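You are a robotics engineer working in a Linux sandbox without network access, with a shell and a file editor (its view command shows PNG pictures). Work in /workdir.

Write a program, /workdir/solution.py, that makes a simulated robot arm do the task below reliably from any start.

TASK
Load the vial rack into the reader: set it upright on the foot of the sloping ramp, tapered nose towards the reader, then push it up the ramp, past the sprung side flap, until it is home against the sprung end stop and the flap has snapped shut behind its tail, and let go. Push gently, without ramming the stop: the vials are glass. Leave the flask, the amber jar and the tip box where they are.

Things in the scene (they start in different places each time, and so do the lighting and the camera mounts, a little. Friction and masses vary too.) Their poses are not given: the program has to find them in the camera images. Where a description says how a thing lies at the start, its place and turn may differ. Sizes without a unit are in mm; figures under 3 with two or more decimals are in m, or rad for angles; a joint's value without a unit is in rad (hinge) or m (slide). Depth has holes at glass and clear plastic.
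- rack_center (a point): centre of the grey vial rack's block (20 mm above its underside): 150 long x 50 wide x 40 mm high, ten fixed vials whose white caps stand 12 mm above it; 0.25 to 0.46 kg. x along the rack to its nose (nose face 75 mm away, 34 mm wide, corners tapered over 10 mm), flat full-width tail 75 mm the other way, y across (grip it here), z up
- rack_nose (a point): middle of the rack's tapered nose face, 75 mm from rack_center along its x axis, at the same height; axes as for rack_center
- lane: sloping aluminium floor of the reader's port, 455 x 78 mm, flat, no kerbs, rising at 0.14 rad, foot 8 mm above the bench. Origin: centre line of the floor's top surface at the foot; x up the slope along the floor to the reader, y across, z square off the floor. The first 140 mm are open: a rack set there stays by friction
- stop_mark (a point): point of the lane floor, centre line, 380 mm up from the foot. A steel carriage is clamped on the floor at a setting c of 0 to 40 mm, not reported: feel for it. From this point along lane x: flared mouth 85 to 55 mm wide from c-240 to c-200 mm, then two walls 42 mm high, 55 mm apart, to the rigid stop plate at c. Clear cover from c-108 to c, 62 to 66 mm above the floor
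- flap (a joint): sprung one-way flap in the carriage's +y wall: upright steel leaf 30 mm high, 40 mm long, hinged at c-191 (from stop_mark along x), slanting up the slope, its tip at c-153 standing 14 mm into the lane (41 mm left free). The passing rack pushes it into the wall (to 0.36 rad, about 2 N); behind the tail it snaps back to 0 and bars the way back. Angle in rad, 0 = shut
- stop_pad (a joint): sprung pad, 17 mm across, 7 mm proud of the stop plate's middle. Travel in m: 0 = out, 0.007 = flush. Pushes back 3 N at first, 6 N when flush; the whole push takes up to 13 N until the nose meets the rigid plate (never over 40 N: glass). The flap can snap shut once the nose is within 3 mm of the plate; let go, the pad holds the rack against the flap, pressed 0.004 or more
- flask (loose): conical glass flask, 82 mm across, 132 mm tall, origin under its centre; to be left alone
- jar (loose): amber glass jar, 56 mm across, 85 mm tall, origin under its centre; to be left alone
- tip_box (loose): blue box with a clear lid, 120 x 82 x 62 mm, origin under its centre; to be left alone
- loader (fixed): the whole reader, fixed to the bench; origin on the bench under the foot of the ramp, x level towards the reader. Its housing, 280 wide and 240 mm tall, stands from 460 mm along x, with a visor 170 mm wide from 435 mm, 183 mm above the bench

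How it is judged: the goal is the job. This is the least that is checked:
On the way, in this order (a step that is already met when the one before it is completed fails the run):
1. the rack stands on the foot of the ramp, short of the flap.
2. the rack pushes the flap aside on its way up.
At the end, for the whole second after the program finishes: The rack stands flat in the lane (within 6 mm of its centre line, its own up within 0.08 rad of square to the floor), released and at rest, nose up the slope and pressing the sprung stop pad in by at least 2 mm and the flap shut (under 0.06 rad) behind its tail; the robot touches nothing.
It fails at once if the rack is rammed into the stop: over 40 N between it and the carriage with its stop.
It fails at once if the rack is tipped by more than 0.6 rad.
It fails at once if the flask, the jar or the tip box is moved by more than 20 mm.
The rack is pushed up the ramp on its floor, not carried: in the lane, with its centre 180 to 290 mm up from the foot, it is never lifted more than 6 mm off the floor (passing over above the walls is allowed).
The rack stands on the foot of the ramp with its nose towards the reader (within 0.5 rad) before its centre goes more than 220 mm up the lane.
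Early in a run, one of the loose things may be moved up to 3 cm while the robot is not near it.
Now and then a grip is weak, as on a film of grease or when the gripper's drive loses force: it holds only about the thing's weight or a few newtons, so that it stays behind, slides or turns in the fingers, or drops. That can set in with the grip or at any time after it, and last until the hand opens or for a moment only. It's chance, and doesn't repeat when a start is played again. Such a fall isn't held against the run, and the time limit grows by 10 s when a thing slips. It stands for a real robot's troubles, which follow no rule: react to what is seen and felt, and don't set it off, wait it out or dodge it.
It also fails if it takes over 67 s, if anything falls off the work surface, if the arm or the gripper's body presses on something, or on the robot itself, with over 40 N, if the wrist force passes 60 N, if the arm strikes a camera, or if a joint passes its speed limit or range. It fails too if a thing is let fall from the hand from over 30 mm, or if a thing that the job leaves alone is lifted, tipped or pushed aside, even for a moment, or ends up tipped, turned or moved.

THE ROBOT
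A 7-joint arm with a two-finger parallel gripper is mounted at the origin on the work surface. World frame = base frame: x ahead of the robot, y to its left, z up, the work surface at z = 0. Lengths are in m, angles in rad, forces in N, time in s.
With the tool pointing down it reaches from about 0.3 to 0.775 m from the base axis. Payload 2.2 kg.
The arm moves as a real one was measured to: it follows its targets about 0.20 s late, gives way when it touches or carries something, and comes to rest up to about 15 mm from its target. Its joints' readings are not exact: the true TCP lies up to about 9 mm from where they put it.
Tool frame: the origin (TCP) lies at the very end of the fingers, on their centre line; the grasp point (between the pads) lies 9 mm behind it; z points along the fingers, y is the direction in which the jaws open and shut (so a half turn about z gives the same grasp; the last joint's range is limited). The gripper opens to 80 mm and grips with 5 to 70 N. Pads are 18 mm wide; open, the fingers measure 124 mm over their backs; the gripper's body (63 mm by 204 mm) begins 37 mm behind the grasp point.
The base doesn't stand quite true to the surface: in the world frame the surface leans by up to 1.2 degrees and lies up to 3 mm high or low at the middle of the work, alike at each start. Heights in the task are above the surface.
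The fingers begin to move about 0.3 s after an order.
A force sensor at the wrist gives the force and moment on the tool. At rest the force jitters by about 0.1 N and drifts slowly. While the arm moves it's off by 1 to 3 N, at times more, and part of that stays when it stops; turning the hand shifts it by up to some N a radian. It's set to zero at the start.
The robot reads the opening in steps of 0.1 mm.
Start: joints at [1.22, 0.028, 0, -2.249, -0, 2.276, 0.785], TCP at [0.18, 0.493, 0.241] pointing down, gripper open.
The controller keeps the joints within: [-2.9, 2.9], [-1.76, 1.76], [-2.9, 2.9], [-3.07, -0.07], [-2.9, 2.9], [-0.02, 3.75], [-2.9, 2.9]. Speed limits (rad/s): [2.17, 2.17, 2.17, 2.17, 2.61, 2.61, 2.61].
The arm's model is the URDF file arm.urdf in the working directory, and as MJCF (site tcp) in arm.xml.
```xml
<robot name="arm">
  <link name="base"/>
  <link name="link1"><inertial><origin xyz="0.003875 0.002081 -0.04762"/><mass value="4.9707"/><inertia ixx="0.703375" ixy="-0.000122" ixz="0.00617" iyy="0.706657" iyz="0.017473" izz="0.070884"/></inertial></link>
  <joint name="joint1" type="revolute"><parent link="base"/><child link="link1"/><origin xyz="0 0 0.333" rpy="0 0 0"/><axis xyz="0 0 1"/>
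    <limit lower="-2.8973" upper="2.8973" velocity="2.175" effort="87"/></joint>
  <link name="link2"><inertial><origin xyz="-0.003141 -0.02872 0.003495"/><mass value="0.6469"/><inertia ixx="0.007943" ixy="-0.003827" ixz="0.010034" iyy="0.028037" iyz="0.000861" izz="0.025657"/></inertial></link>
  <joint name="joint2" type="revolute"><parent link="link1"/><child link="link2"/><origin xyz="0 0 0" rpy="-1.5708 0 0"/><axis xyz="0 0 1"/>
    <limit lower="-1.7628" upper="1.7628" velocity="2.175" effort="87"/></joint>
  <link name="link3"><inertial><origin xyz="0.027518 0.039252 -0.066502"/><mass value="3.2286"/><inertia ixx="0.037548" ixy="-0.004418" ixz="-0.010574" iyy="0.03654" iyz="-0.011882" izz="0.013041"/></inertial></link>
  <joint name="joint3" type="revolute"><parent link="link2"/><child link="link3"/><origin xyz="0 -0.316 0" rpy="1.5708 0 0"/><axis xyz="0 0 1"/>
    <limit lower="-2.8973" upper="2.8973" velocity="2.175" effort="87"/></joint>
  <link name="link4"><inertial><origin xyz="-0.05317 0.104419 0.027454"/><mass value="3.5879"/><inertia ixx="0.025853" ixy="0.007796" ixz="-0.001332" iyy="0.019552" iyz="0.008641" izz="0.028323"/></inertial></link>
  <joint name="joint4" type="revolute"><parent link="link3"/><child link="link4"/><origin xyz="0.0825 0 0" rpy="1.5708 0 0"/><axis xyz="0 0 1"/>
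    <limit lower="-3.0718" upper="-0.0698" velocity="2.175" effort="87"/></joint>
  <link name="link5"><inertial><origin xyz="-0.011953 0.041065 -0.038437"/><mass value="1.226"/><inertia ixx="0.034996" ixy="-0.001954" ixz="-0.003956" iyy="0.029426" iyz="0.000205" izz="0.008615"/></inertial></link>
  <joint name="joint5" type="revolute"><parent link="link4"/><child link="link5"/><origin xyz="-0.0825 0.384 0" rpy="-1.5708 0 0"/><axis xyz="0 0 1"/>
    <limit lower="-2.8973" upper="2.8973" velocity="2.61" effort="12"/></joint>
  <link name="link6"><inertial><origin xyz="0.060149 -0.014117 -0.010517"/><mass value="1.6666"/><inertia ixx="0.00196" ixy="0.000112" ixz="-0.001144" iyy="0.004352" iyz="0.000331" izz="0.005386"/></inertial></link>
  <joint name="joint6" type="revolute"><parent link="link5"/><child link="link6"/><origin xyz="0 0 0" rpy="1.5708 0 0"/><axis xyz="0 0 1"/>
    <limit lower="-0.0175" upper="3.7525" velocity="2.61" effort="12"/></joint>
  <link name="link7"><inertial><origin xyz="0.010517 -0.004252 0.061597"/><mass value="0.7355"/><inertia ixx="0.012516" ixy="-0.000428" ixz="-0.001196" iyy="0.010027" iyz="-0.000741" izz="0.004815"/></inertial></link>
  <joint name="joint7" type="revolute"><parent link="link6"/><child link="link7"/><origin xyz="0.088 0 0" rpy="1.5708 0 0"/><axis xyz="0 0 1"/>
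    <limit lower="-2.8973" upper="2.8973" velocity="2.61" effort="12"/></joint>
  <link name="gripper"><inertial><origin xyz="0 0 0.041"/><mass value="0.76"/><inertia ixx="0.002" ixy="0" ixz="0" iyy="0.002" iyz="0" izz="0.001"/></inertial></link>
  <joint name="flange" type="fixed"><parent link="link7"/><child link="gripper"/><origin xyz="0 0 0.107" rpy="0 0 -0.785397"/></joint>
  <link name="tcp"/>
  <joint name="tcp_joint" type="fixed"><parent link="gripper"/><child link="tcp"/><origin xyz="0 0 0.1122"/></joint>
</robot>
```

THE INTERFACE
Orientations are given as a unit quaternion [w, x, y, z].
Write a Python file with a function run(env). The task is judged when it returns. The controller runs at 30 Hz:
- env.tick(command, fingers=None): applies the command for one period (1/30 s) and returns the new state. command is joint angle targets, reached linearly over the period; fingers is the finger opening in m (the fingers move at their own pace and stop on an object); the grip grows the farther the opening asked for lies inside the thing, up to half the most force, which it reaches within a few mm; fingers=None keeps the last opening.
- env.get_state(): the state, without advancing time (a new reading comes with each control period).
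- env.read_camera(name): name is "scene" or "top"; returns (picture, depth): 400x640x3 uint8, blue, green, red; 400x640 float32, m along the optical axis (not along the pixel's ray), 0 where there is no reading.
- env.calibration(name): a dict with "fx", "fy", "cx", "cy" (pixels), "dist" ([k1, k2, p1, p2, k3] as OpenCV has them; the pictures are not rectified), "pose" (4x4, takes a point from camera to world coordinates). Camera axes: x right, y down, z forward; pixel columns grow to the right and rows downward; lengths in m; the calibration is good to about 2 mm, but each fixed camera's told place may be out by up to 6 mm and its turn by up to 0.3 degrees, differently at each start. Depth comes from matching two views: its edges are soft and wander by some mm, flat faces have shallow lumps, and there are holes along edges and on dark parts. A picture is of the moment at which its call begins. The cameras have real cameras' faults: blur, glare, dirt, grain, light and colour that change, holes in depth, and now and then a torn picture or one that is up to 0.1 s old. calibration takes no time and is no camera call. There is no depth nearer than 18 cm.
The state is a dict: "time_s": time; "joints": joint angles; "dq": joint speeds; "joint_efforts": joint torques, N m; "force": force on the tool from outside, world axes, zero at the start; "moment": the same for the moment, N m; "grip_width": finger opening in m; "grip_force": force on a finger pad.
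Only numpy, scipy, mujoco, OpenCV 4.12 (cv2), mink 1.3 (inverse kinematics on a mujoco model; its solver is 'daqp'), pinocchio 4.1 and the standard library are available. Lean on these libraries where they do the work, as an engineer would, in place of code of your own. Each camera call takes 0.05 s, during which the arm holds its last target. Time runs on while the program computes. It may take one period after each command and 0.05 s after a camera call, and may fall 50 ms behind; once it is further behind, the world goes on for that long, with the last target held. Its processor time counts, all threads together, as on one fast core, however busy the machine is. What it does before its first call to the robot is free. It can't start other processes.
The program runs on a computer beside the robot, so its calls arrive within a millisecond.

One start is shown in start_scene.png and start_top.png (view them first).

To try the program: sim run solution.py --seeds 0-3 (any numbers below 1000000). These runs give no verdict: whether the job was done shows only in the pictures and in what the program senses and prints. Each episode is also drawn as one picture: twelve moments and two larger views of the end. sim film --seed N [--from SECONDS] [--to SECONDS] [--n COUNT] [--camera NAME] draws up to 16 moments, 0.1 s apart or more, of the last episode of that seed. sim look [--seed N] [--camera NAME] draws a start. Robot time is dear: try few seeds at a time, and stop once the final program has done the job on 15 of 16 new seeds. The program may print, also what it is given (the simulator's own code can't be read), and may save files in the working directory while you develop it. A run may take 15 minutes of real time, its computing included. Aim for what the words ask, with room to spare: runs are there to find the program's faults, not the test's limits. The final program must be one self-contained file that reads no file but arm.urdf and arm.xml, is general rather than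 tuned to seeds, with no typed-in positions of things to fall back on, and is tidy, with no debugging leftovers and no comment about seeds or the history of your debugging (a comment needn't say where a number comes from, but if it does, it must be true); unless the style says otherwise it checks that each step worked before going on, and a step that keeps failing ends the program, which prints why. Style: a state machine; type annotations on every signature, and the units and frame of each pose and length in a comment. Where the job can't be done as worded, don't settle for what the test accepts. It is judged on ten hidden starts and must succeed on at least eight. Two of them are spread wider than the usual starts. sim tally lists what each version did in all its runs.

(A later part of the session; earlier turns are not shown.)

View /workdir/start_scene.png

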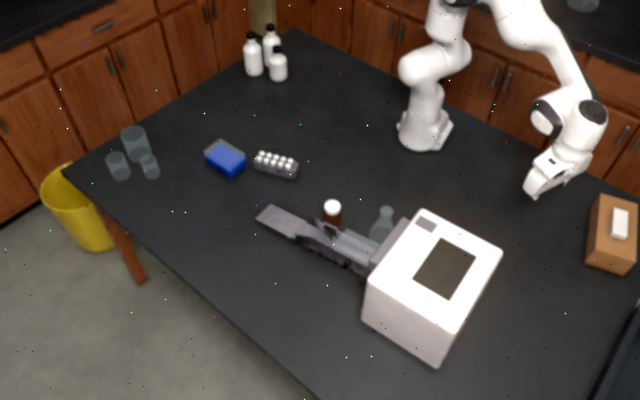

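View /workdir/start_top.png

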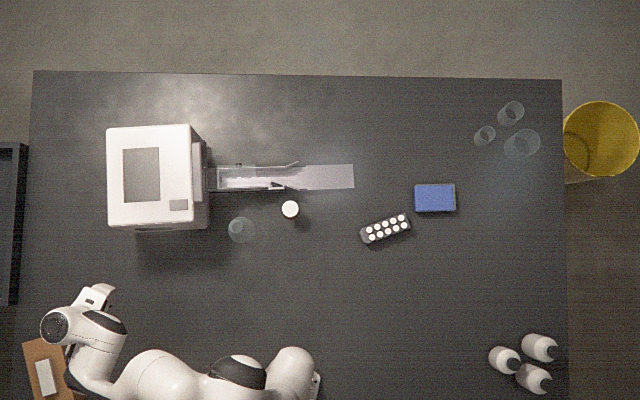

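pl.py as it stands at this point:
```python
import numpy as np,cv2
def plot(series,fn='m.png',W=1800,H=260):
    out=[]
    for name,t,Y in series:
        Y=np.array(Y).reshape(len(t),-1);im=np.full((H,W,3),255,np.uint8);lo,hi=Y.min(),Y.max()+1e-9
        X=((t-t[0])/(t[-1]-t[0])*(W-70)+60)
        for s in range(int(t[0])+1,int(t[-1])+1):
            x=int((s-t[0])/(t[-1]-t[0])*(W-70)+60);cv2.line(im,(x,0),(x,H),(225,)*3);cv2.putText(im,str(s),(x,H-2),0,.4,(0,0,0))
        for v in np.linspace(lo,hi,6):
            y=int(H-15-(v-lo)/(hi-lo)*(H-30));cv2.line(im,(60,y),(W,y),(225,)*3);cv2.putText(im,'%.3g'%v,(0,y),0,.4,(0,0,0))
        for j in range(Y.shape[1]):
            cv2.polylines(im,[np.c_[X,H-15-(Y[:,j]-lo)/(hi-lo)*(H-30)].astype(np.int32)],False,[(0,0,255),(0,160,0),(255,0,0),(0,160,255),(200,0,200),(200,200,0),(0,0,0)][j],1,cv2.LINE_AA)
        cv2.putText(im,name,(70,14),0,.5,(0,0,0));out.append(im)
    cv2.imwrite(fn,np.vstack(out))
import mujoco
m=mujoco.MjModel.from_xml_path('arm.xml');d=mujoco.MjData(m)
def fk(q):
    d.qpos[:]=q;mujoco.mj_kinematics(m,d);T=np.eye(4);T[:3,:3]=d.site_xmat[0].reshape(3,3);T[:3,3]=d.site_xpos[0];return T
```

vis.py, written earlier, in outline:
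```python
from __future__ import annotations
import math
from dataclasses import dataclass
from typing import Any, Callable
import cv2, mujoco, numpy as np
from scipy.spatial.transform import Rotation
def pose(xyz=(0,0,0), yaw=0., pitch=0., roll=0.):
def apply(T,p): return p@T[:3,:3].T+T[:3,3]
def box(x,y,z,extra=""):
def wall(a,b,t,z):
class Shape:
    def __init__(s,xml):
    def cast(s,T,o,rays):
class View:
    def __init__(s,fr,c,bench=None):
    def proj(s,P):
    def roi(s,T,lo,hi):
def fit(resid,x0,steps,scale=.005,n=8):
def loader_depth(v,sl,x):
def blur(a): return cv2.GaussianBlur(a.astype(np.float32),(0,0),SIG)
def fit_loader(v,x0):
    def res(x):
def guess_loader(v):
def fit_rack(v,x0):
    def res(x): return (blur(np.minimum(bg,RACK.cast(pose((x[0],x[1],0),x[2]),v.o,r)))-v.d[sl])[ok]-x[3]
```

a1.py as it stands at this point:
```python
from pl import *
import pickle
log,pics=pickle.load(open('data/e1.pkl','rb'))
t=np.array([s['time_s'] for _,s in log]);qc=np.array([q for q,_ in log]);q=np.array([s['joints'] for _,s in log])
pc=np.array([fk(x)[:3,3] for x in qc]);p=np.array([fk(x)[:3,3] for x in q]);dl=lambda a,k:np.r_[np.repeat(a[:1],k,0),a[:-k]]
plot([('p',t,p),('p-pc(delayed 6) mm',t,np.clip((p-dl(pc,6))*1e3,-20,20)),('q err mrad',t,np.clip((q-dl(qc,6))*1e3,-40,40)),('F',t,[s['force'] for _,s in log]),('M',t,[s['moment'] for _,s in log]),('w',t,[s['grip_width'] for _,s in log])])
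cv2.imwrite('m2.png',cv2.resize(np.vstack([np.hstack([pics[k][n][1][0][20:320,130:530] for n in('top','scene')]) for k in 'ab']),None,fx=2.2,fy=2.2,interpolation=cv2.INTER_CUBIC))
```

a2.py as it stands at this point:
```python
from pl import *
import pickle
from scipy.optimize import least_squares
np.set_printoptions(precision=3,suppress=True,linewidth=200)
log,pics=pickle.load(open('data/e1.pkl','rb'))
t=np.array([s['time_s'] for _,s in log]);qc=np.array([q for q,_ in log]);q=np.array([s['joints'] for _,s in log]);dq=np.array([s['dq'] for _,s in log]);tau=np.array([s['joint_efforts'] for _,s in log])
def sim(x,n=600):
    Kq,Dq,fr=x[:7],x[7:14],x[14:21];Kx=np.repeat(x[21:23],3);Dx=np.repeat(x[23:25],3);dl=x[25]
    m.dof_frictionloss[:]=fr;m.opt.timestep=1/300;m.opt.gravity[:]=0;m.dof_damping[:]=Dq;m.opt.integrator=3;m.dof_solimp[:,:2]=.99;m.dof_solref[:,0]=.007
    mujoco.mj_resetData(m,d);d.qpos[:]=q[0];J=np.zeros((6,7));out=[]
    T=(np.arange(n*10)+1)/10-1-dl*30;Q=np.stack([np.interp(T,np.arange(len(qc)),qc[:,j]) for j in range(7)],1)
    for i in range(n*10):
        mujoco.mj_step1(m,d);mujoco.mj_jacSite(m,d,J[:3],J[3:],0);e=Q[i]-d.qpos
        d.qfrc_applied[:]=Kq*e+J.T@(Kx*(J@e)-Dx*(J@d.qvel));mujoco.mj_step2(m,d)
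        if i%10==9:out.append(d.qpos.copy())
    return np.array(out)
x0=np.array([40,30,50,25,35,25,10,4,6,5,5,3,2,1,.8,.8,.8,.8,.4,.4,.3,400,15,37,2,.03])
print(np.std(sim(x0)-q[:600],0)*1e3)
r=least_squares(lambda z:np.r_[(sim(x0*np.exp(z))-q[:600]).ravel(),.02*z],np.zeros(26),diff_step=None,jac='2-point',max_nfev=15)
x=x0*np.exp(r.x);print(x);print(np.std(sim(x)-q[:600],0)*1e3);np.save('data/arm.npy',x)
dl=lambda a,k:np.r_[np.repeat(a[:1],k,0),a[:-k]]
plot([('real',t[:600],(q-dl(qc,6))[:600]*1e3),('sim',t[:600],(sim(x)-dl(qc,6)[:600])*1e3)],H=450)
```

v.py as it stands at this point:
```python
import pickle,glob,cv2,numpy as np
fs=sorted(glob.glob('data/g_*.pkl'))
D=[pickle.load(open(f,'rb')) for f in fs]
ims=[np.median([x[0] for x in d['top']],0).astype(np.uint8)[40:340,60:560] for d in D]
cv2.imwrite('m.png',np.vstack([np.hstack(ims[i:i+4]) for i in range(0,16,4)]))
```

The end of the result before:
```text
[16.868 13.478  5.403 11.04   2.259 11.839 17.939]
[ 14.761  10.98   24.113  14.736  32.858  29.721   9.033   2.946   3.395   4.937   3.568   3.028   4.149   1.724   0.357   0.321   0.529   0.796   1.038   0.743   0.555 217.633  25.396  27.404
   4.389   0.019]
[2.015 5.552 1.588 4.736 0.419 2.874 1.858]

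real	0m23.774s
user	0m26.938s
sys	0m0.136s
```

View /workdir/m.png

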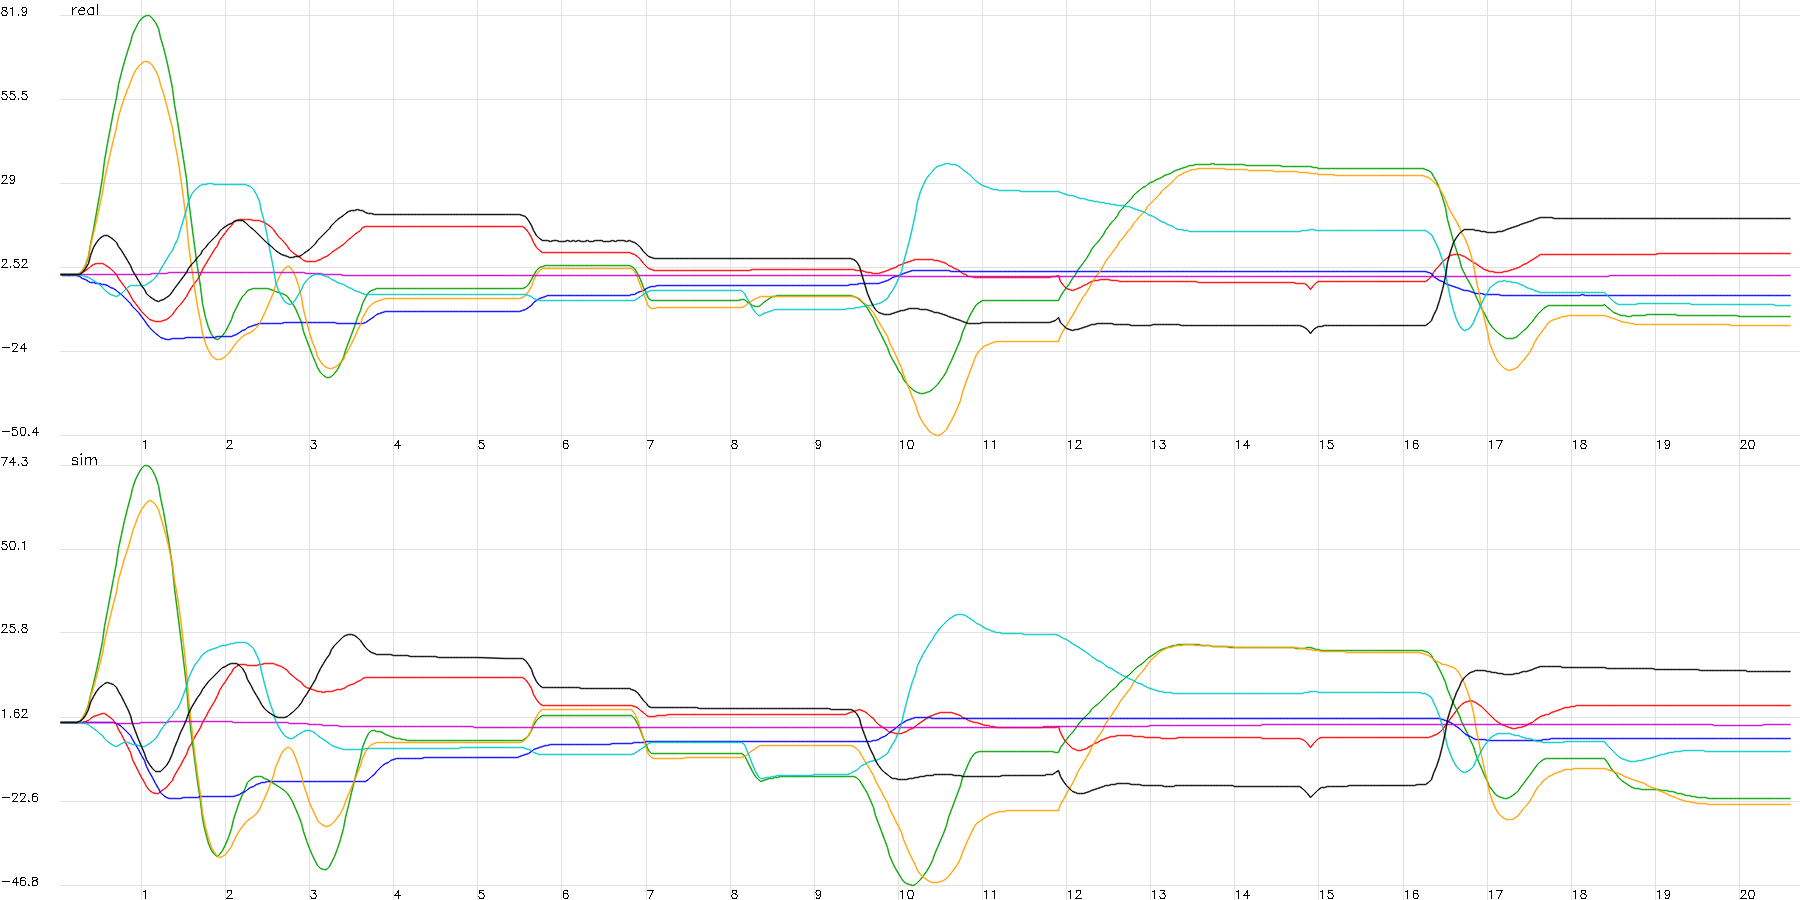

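```bash
cd /workdir; cat > a3.py <<'E'
from pl import *
import pickle
np.set_printoptions(precision=2,suppress=True,linewidth=200)
log,_=pickle.load(open('data/e1.pkl','rb'));qc=np.array([q for q,_ in log])[:600];x=np.load('data/arm.npy')
def sim(kp,ki,lead,dl,g=1,kd=0):
    Kq,Dq,fr=x[:7]*g,x[7:14]*g,x[14:21]*g;Kx=np.repeat(x[21:23],3)*g;Dx=np.repeat(x[23:25],3)*g
    m.dof_frictionloss[:]=fr;m.opt.timestep=1/300;m.opt.gravity[:]=0;m.dof_damping[:]=Dq;m.opt.integrator=3;m.dof_solimp[:,:2]=.99;m.dof_solref[:,0]=.007
    mujoco.mj_resetData(m,d);d.qpos[:]=qc[0];J=np.zeros((6,7));out=[];I=np.zeros(7);Q=[qc[0]]*(dl+1);prev=qc[0];ref=qc[0];L=6-lead
    for k in range(600):
        a=qc[max(k-L-1,0)];v=(qc[k]-qc[max(k-1,0)]);e=a-d.qpos;I=np.clip(I+ki*e/30,-.06,.06);c=qc[k]+lead*v+kp*e+I
        for i in range(10):
            Q.append(prev+(c-prev)*(i+1)/10);mujoco.mj_step1(m,d);mujoco.mj_jacSite(m,d,J[:3],J[3:],0);e=Q[-1-dl]-d.qpos
            d.qfrc_applied[:]=Kq*e+J.T@(Kx*(J@e)-Dx*(J@d.qvel));mujoco.mj_step2(m,d)
        prev=c;out.append(d.qpos.copy())
    P=np.array([fk(z)[:3,3] for z in out]);R=np.array([fk(qc[max(k-L,0)])[:3,3] for k in range(600)]);return (P-R)*1e3
S=[];t=np.arange(600)/30
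for kp,ki,lead,dl,g in[(1,4,0,6,1.5),(1.5,6,0,6,1.5),(1.5,6,0,12,1),(2,8,0,6,1.5),(2,8,0,15,2),(3,10,0,6,1.5),(1.5,6,3,6,1.5)]:
    e=sim(kp,ki,lead,dl,g);S.append((str((kp,ki,lead,dl,g)),t,np.clip(e,-8,8)))
plot(S,H=220)
E
python a3.py
cat > a4.py <<'E'
from vis import *
import pickle,glob,warnings;warnings.simplefilter('ignore');np.set_printoptions(precision=0,suppress=True,linewidth=200)
for f in sorted(glob.glob('data/g_*.pkl')):
    d=pickle.load(open(f,'rb'));v=View(d['top'],d['top_cal']);a=fit_loader(v,guess_loader(v))[0];Ti=inv(pose((a[0],a[1],0),a[2]));o=f'c {a[3]*1e3:.0f} rack {apply(Ti,np.r_[guess_rack(v)[:2],0])[:2]*1e3}'
    n,l=cv2.connectedComponents(cv2.morphologyEx(np.isnan(v.d).astype(np.uint8),cv2.MORPH_OPEN,np.ones((7,7))))
    for i in range(1,n):
        r=v.rays[l==i];p=apply(Ti,v.o+r*((.03-v.o[2])/r[:,2])[:,None])[:,:2]*1e3;R=cv2.minAreaRect(p.astype(np.float32))
        if -400<R[0][0]<600 and -100<R[0][1]<400 and not(R[0][0]>0 and abs(R[0][1])<30):o+=f' | {np.array(R[0])} {np.array(R[1])} xmax {p[:,0].max():.0f}'
    n,l=cv2.connectedComponents(cv2.morphologyEx((abs(v.h-.085)<.012).astype(np.uint8),cv2.MORPH_OPEN,np.ones((9,9))))
    for i in range(1,n):
        p=apply(Ti,v.P[l==i]).mean(0)*1e3
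        if 50<p[1]<400 and p[0]>-200:o+=f' jar {p}'
    print(o)
E
python a4.py
cat > exp2.py <<'E'
import numpy as np,cv2
def run(env):
    q=env.get_state()['joints'];prev=None
    while env.get_state()['time_s']<10:
        z=env.read_camera('top')[1][80:300,150:520];z=cv2.blur(z,(7,7))
        if prev is not None:
            k=abs(z-prev)>.025
            if k.sum()>250:print(round(env.get_state()['time_s'],1),k.sum(),np.argwhere(k).mean(0).round())
        prev=z
        for _ in range(12):env.tick(q)
E
sim run exp2.py --seeds 0-5
```

View /workdir/m.png

```text
c 7 rack [-175.  287.] | [-312.   90.] [ 86. 123.] xmax -247 | [208. 228.] [73. 76.] xmax 247 jar [ 64. 173.  87.]
c 34 rack [-123.  189.] | [-180.   29.] [ 85. 123.] xmax -118 | [273. 196.] [74. 74.] xmax 312 jar [138. 158.  86.]
c -0 rack [-209.  201.] | [-298.    3.] [124.  85.] xmax -235 | [237. 249.] [77. 74.] xmax 275 jar [ 87. 156.  84.]
c 5 rack [ 25. 204.] | [-184.   46.] [124.  84.] xmax -119 | [330. 203.] [75. 75.] xmax 368 jar [224. 181.  86.]
c 24 rack [-216.  110.] | [-193.  -24.] [120.  84.] xmax -129 | [247. 224.] [77. 76.] xmax 286 jar [ 93. 201.  82.]
c 30 rack [ 15. 159.] | [-171.    8.] [120.  82.] xmax -108 | [370. 307.] [77. 77.] xmax 410 jar [269. 104.  85.]
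c 38 rack [-15. 188.] | [-176.   17.] [124.  84.] xmax -111 | [313. 217.] [76. 76.] xmax 352 jar [205. 193.  82.]
c 35 rack [-198.  277.] | [-236.   61.] [ 85. 123.] xmax -171 | [297. 162.] [74. 77.] xmax 336 jar [160. 142.  84.]
c 30 rack [-24. 159.] | [-286.   98.] [ 85. 123.] xmax -220 | [208. 207.] [77. 74.] xmax 246 jar [107. 238.  82.]
c 15 rack [-330.  128.] | [-240.   35.] [ 85. 123.] xmax -177 | [175. 161.] [74. 74.] xmax 214 jar [ 48. 144.  84.]
c 21 rack [-69. 224.] | [-136.   39.] [ 86. 123.] xmax -72 | [406. 240.] [78. 77.] xmax 445 jar [298. 225.  85.]
c 11 rack [-112.  100.] | [-132.  -51.] [123.  85.] xmax -70 | [379. 148.] [75. 78.] xmax 418 jar [207. 132.  85.]
c 16 rack [-121.  157.] | [-256.   25.] [ 86. 123.] xmax -192 | [282. 266.] [73. 77.] xmax 320 jar [158. 129.  82.]
c 14 rack [-144.   62.] | [189. 135.] [78. 77.] xmax 228 jar [ 75. 125.  84.]
c 28 rack [-66. 207.] | [-302.  109.] [ 86. 120.] xmax -238 | [256. 234.] [76. 73.] xmax 294 jar [175. 147.  84.]
c 20 rack [-67. 111.] | [-247.  -16.] [124.  85.] xmax -181 | [354. 112.] [78. 76.] xmax 396 jar [218.  99.  83.]
seed 0: ran (11.65 s)
  peaks (forces smoothed over 0.04 s; joint_speed as a share of its limit): {'wrist_N': 0.04, 'joint_speed': 0.0}
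  printed:
    0.5 25428 [110. 173.]
    0.9 25041 [108. 172.]
    1.4 24089 [105. 168.]
    1.9 23805 [109. 166.]
    2.3 23547 [110. 169.]
    2.8 24554 [107. 174.]
    3.2 25769 [106. 178.]
    3.6 25527 [105. 178.]
    4.1 26077 [104. 178.]
    4.5 26334 [111. 176.]
    5.0 25119 [110. 171.]
    5.5 24276 [105. 175.]
    5.9 24725 [105. 176.]
    6.3 26012 [108. 176.]
    6.8 24780 [107. 172.]
    7.2 23785 [106. 172.]
    7.7 24807 [109. 172.]
    8.2 24994 [111. 172.]
    8.6 24728 [110. 171.]
    9.1 25615 [109. 174.]
    9.5 25862 [110. 177.]
    9.9 24364 [107. 167.]
seed 1: ran (11.65 s)
  peaks (forces smoothed over 0.04 s; joint_speed as a share of its limit): {'wrist_N': 0.04, 'joint_speed': 0.0}
  printed:
    0.5 24258 [112. 177.]
    0.9 23800 [109. 182.]
    1.4 24029 [108. 178.]
    1.9 24827 [109. 174.]
    2.3 24856 [110. 180.]
    2.8 24469 [110. 183.]
    3.2 24129 [108. 179.]
    3.6 24363 [111. 174.]
    4.1 24588 [110. 179.]
    4.5 24417 [108. 182.]
    5.0 25168 [112. 178.]
    5.5 24185 [111. 180.]
    5.9 23247 [111. 174.]
    6.3 23704 [109. 174.]
    6.8 23193 [109. 176.]
    7.2 23587 [110. 176.]
    7.7 23873 [110. 175.]
    8.2 24216 [109. 176.]
    8.6 24720 [111. 180.]
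    9.1 25107 [111. 177.]
    9.5 24451 [107. 177.]
    9.9 23718 [109. 179.]
seed 2: ran (11.65 s)
  peaks (forces smoothed over 0.04 s; joint_speed as a share of its limit): {'wrist_N': 0.04, 'joint_speed': 0.0}
  printed:
    0.5 24494 [105. 180.]
    0.9 24564 [103. 180.]
    1.4 25270 [108. 180.]
    1.9 25510 [111. 173.]
    2.3 24147 [109. 174.]
    2.8 23758 [109. 176.]
    3.2 23163 [110. 175.]
    3.6 25049 [109. 178.]
    4.1 26184 [109. 182.]
    4.5 26190 [110. 180.]
    5.0 24696 [106. 179.]
    5.5 24653 [109. 172.]
    5.9 25773 [108. 170.]
    6.3 25154 [109. 173.]
    6.8 25378 [109. 177.]
    7.2 25282 [107. 178.]
    7.7 25480 [107. 173.]
    8.2 24951 [107. 176.]
    8.6 25463 [108. 178.]
    9.1 26301 [108. 172.]
    9.5 25578 [109. 173.]
    9.9 23669 [106. 171.]
seed 3: ran (11.65 s)
  peaks (forces smoothed over 0.04 s; joint_speed as a share of its limit): {'wrist_N': 0.04, 'joint_speed': 0.0}
  printed:
    0.5 24577 [110. 169.]
    0.9 24891 [108. 177.]
    1.4 25337 [106. 177.]
    1.9 25327 [107. 171.]
    2.3 24395 [107. 174.]
    2.8 24164 [109. 176.]
    3.2 23593 [109. 176.]
    3.6 25365 [110. 178.]
    4.1 25700 [112. 176.]
    4.5 25147 [111. 176.]
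    5.0 24537 [110. 180.]
    5.5 24050 [111. 179.]
    5.9 24053 [110. 173.]
    6.3 24468 [110. 174.]
    6.8 24993 [110. 176.]
    7.2 25416 [110. 176.]
    7.7 24481 [110. 173.]
    8.2 24740 [112. 176.]
    8.6 26992 [108. 175.]
    9.1 26569 [108. 176.]
    9.5 25391 [108. 178.]
    9.9 24961 [109. 178.]
seed 4: ran (11.65 s)
  peaks (forces smoothed over 0.04 s; joint_speed as a share of its limit): {'wrist_N': 0.04, 'joint_speed': 0.0}
  printed:
    0.5 23837 [108. 170.]
    0.9 24794 [106. 173.]
    1.4 24225 [108. 171.]
    1.9 24063 [105. 167.]
    2.3 24200 [103. 174.]
    2.8 25313 [104. 178.]
    3.2 24606 [103. 175.]
    3.6 24506 [105. 171.]
    4.1 24527 [106. 169.]
    4.5 24283 [106. 177.]
    5.0 25294 [105. 171.]
    5.5 26485 [108. 176.]
    5.9 25732 [108. 176.]
    6.3 25015 [104. 176.]
    6.8 24521 [107. 177.]
    7.2 24356 [107. 175.]
    7.7 25407 [105. 176.]
    8.2 24749 [105. 176.]
    8.6 24463 [105. 172.]
    9.1 23560 [106. 170.]
    9.5 23440 [108. 176.]
    9.9 25187 [107. 180.]
seed 5: ran (11.65 s)
  peaks (forces smoothed over 0.04 s; joint_speed as a share of its limit): {'wrist_N': 0.04, 'joint_speed': 0.0}
  printed:
    0.5 24263 [106. 175.]
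    0.9 23392 [108. 175.]
    1.4 23720 [110. 178.]
    1.9 24899 [109. 179.]
    2.3 25133 [109. 175.]
    2.8 24808 [108. 171.]
    3.2 24890 [107. 173.]
    3.6 23685 [108. 174.]
    4.1 24627 [108. 174.]
    4.5 25414 [109. 179.]
    5.0 24649 [107. 179.]
    5.5 24609 [107. 176.]
    5.9 24879 [109. 181.]
    6.3 23837 [108. 183.]
    6.8 23994 [106. 177.]
    7.2 24326 [105. 171.]
    7.7 24559 [107. 174.]
    8.2 24217 [109. 174.]
    8.6 25451 [109. 171.]
    9.1 25230 [107. 173.]
    9.5 24661 [108. 178.]
    9.9 24910 [109. 182.]
seed 0 drawn, picture: /workdir/pics/film_23_0.png
seed 1 drawn, picture: /workdir/pics/film_23_1.png
seed 2 drawn, picture: /workdir/pics/film_23_2.png
seed 3 drawn, picture: /workdir/pics/film_23_3.png
seed 4 drawn, picture: /workdir/pics/film_23_4.png
seed 5 drawn, picture: /workdir/pics/film_23_5.png
6 run
```

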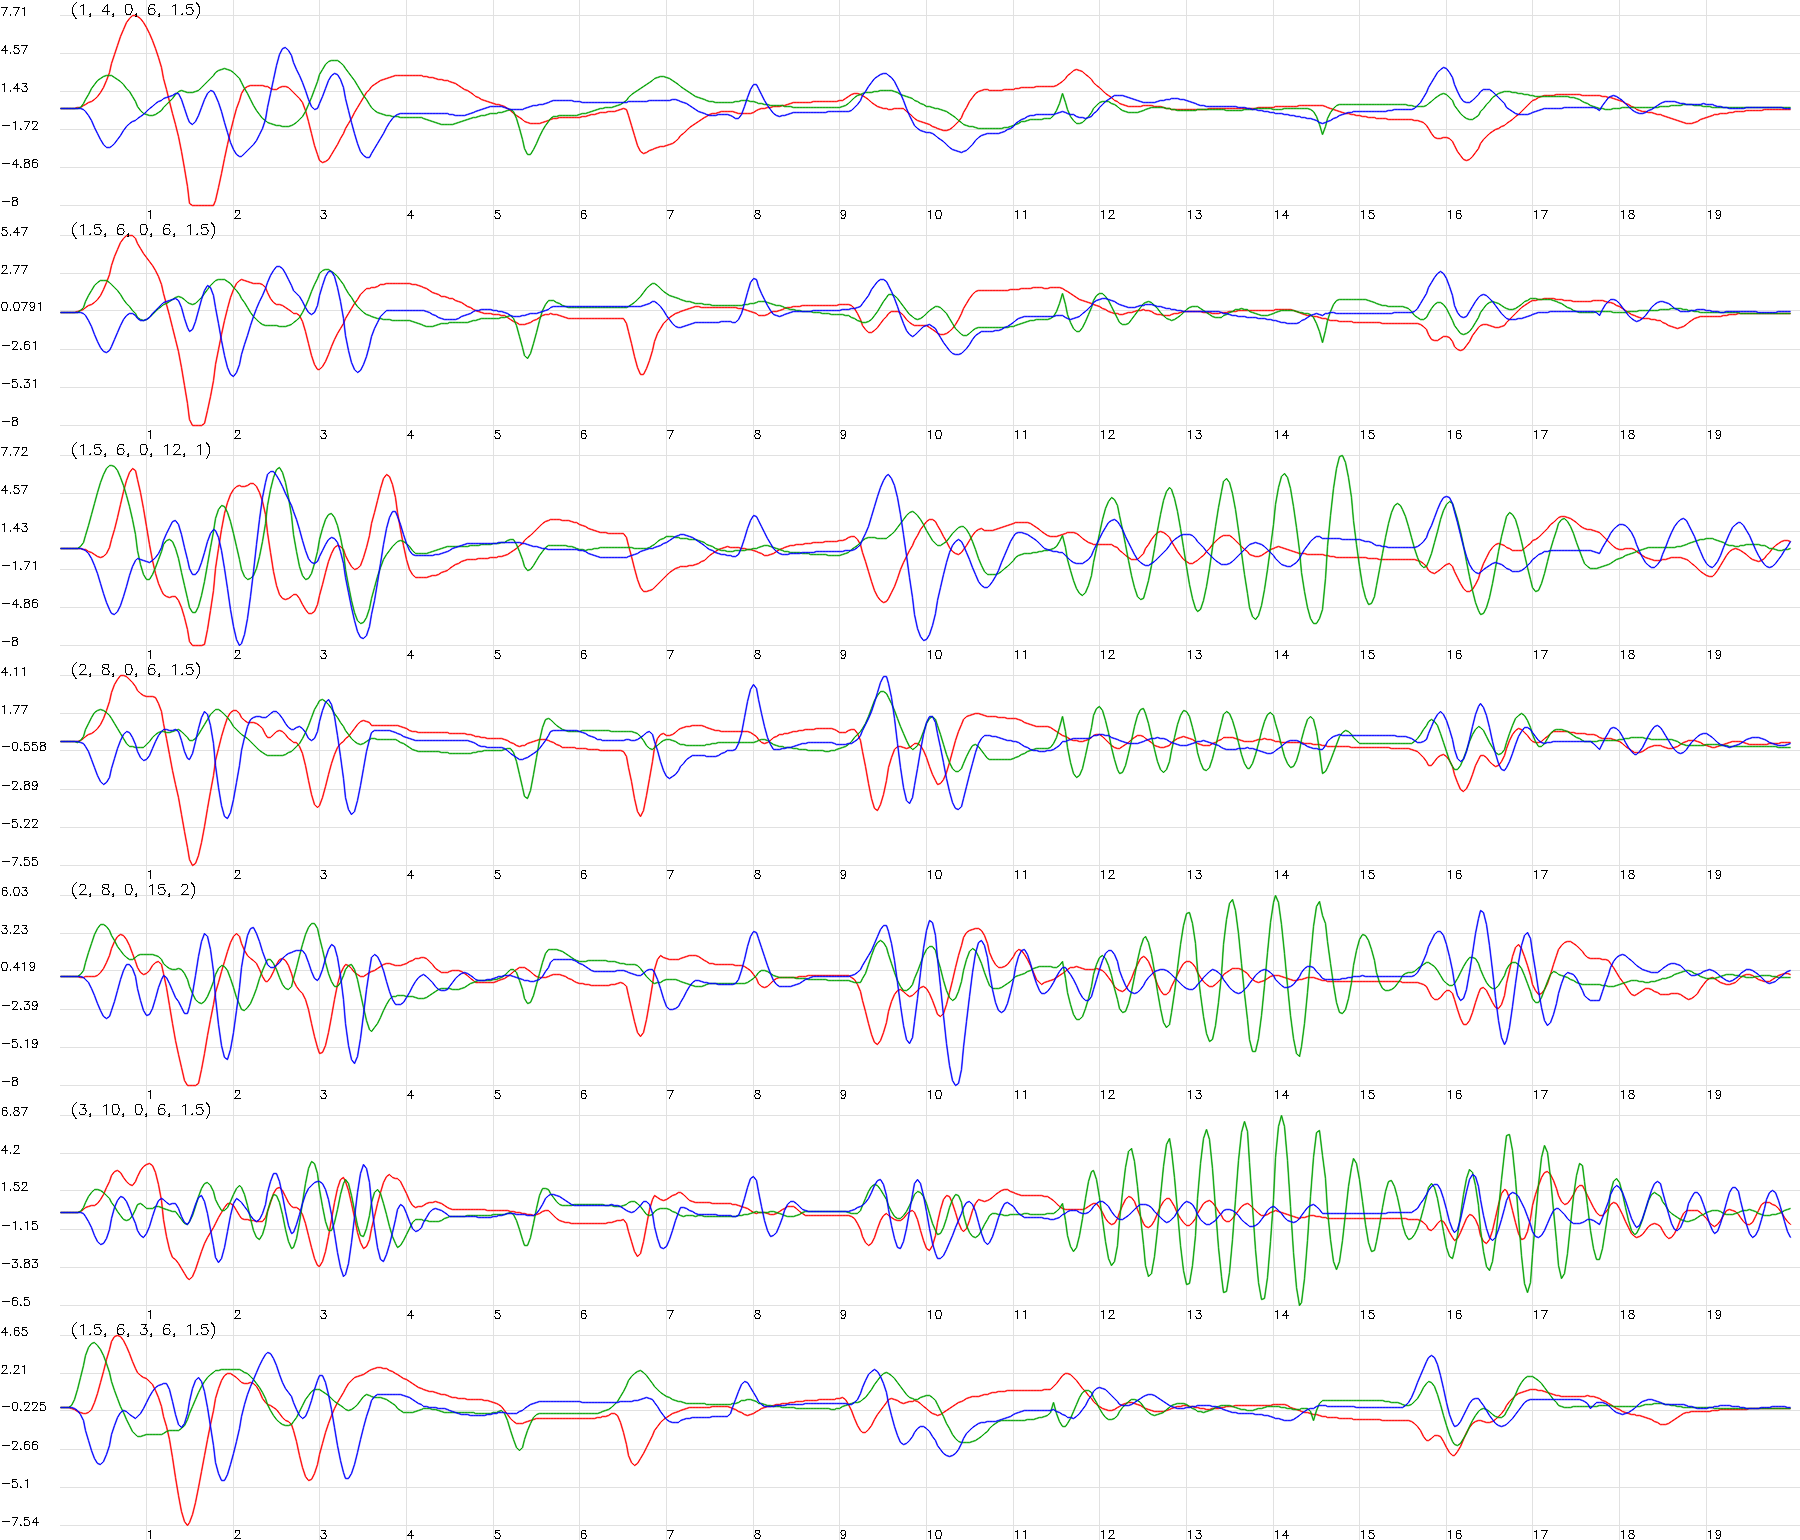

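```bash
cd /workdir; cat > a5.py <<'E'
from vis import *
import pickle,glob,warnings;warnings.simplefilter('ignore');np.set_printoptions(precision=1,suppress=True,linewidth=200)
from scipy.special import expit
from scipy.optimize import least_squares
from scipy.ndimage import map_coordinates
def align(v,T,pts,tpl):
    g=cv2.GaussianBlur(v.im.mean(2),(0,0),.6);tpl=(tpl-tpl.mean())/tpl.std()
    def res(x):
        uv=v.proj(apply(T@pose((x[0],x[1],0),x[2]),pts)).astype(float);s=map_coordinates(g,uv.T[::-1],order=1);return (s-s.mean())/s.std()-tpl
    r=least_squares(lambda z:res((z-100)*[.001,.001,.015]),[100,100,100.],diff_step=.004,max_nfev=20);return (r.x-100)*[.001,.001,.015],1-np.mean(r.fun**2)/2
X,Y=[a.ravel() for a in np.meshgrid(np.arange(-.072,.061,.002),np.arange(-.024,.0241,.002))]
caps=np.array([(-.058+.026*i,y) for i in range(5) for y in(-.012,.012)]);CP=np.c_[X,Y,0*X+.052];CT=expit((.0095-np.hypot(X[:,None]-caps[:,0],Y[:,None]-caps[:,1]).min(1))/.0012)
X,Y=[a.ravel() for a in np.meshgrid(np.arange(-.01,.125,.002),np.arange(-.049,.0491,.002))];ins=np.minimum(X,.039-abs(Y));k=ins<.01;FP=np.c_[X,Y,0*X][k];FT=expit(ins[k]/.0012)
for f in sorted(glob.glob('data/g_*.pkl')):
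    d=pickle.load(open(f,'rb'));v=View(d['top'],d['top_cal']);a=fit_loader(v,guess_loader(v))[0];L=pose((a[0],a[1],0),a[2])@LANE
    x,n=align(v,L,FP,FT);L2=L@pose((x[0],x[1],0),x[2])
    n_,l=cv2.connectedComponents(cv2.morphologyEx(np.isnan(v.d).astype(np.uint8),cv2.MORPH_OPEN,np.ones((7,7))));u=v.proj(apply(L2,np.array([[.33+a[3],0,.064]])))[0].astype(int)
    Ti=inv(L2);o=apply(Ti,v.o);r=v.rays[l==l[u[1],u[0]]]@Ti[:3,:3].T;p=o+r*((.064-o[2])/r[:,2])[:,None]
    r=fit_rack(v,guess_rack(v))[0];R=pose((r[0],r[1],0),r[2]);y,n2=align(v,R,CP,CT)
    print('lane',x*1e3,f'{n:.2f} c {a[3]*1e3:.1f} cover',(p.mean(0)[:2]-[.326,0])*1e3,p.std(0)[:2]*12**.5*1e3,'rack',y*1e3,f'{n2:.2f}')
log,pics=pickle.load(open('data/e1.pkl','rb'));d=pickle.load(open(sorted(glob.glob('data/g_*.pkl'))[1],'rb'))
I=[]
for n in('top','scene'):
    a,b=[View(pics[k][n],d[n+'_cal']) for k in 'ab'];e=cv2.blur(np.nan_to_num(a.d-b.d),(3,3));im=cv2.applyColorMap(np.clip(e/.02*127+127,0,255).astype(np.uint8),cv2.COLORMAP_TURBO);im[np.isnan(a.d)^np.isnan(b.d)]=255;I.append(im)
cv2.imwrite('m.png',cv2.resize(np.hstack(I),None,fx=1.5,fy=1.5))
E
python a5.py
```

View /workdir/m.png

```text
lane [-6.8  1.5 -2.2] 0.99 c 7.2 cover [14.7 -0.3] [110.4  71.3] rack [ 1.7  1.2 20.4] 0.97
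lane [ 1.1 -1.   5.7] 0.99 c 33.8 cover [35.4 -0.8] [109.3  70.3] rack [2.8 1.1 7.7] 0.98
lane [-6.3 -3.9 14.6] 0.97 c -0.2 cover [5.1 1.3] [111.   74.6] rack [-0.  -1.  10.9] 0.98
lane [-1.8  1.7 -6.8] 0.99 c 5.3 cover [3.7 2.2] [111.4  73.8] rack [ -0.    0.9 -12.7] 0.93
lane [ 0.9 -1.3  4. ] 0.99 c 23.7 cover [25.2  0.1] [110.   71.8] rack [ 1.9  0.5 15.4] 0.98
lane [4.9 0.6 2.9] 0.97 c 29.9 cover [27.2 -1.5] [109.8  71.2] rack [0.5 1.  1.3] 0.95
lane [1.  0.8 3.3] 0.98 c 38.1 cover [40.5  0.6] [111.9  74.1] rack [  2.2   1.5 -22.6] 0.94
lane [ 0.6  2.6 -5.4] 0.99 c 35.4 cover [37.4  0.1] [110.8  72.6] rack [  0.5   0.6 -23.8] 0.97
lane [ 1.9 -2.6 10.8] 0.99 c 29.9 cover [29.9  0.3] [110.8  72.5] rack [  1.1   1.4 -33.3] 0.84
lane [ 2.2 -1.3  4.1] 0.98 c 14.8 cover [13.5  2.1] [111.   72.6] rack [  0.   -0.9 -23.4] 0.98
lane [ 0.1  0.9 -1.6] 0.99 c 20.7 cover [22.7  0.4] [111.2  73.8] rack [ 2.7 -0.9 -1.4] 0.98
lane [3.3 0.2 6.3] 0.93 c 11.1 cover [ 6.9 -2.1] [110.3  70.4] rack [ 1.6  0.7 26.2] 0.80
lane [-1.6 -0.3  5.2] 0.99 c 16.2 cover [17.3 -0.1] [110.7  71.6] rack [ 1.3  0.4 10. ] 0.94
lane [ 6.2 -0.6  1.9] 0.99 c 13.8 cover [5.1 0.9] [111.9  71.8] rack [ 0.3  1.9 27.3] 0.98
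lane [ 0.9  0.1 -0.1] 0.97 c 28.0 cover [28.8  1.1] [110.3  72.2] rack [  0.7  -1.1 -25.5] 0.97
lane [-5.5 -1.6  7.7] 0.98 c 19.5 cover [27.2  0.6] [110.9  71.9] rack [ 0.3 -0.8 -9.2] 0.98
```

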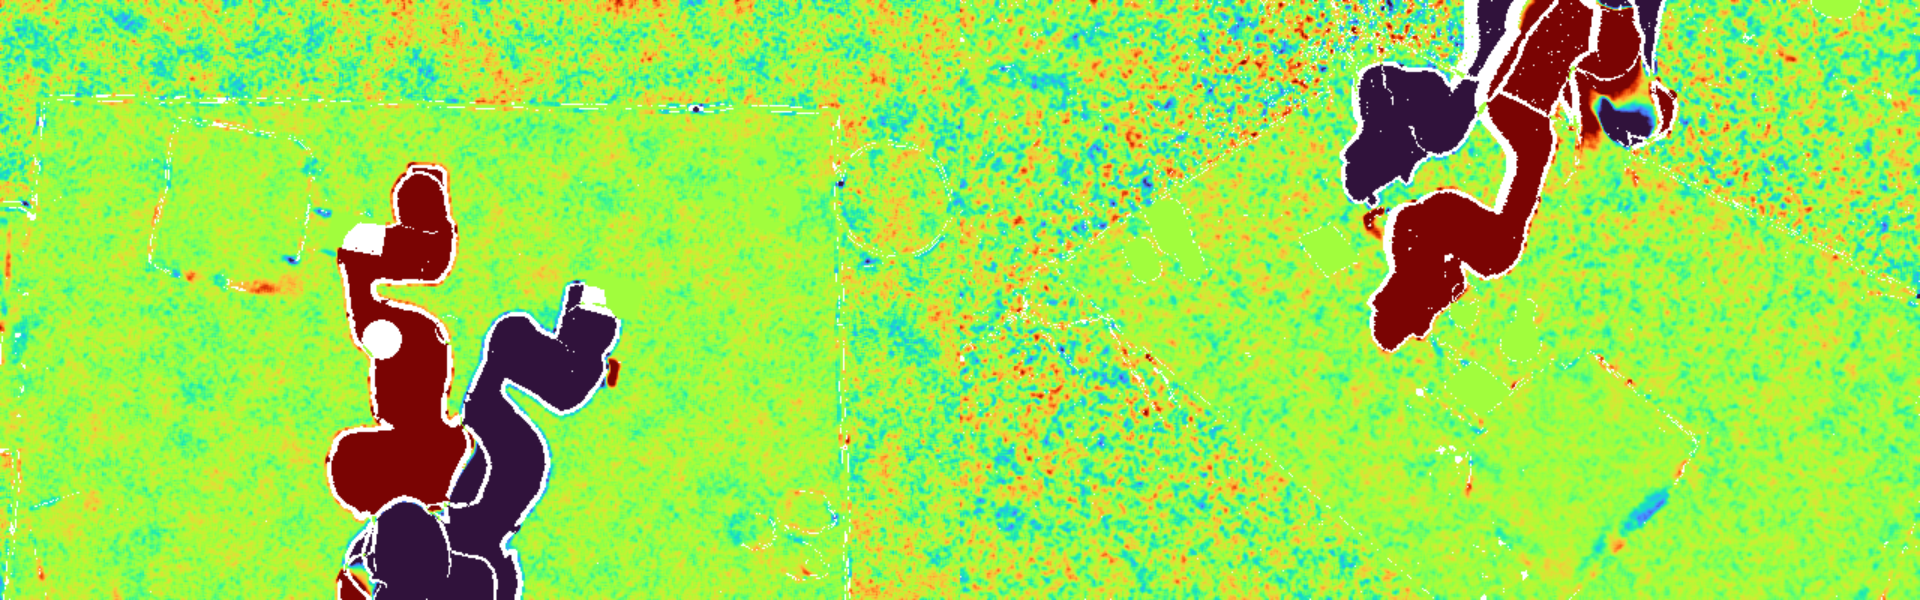

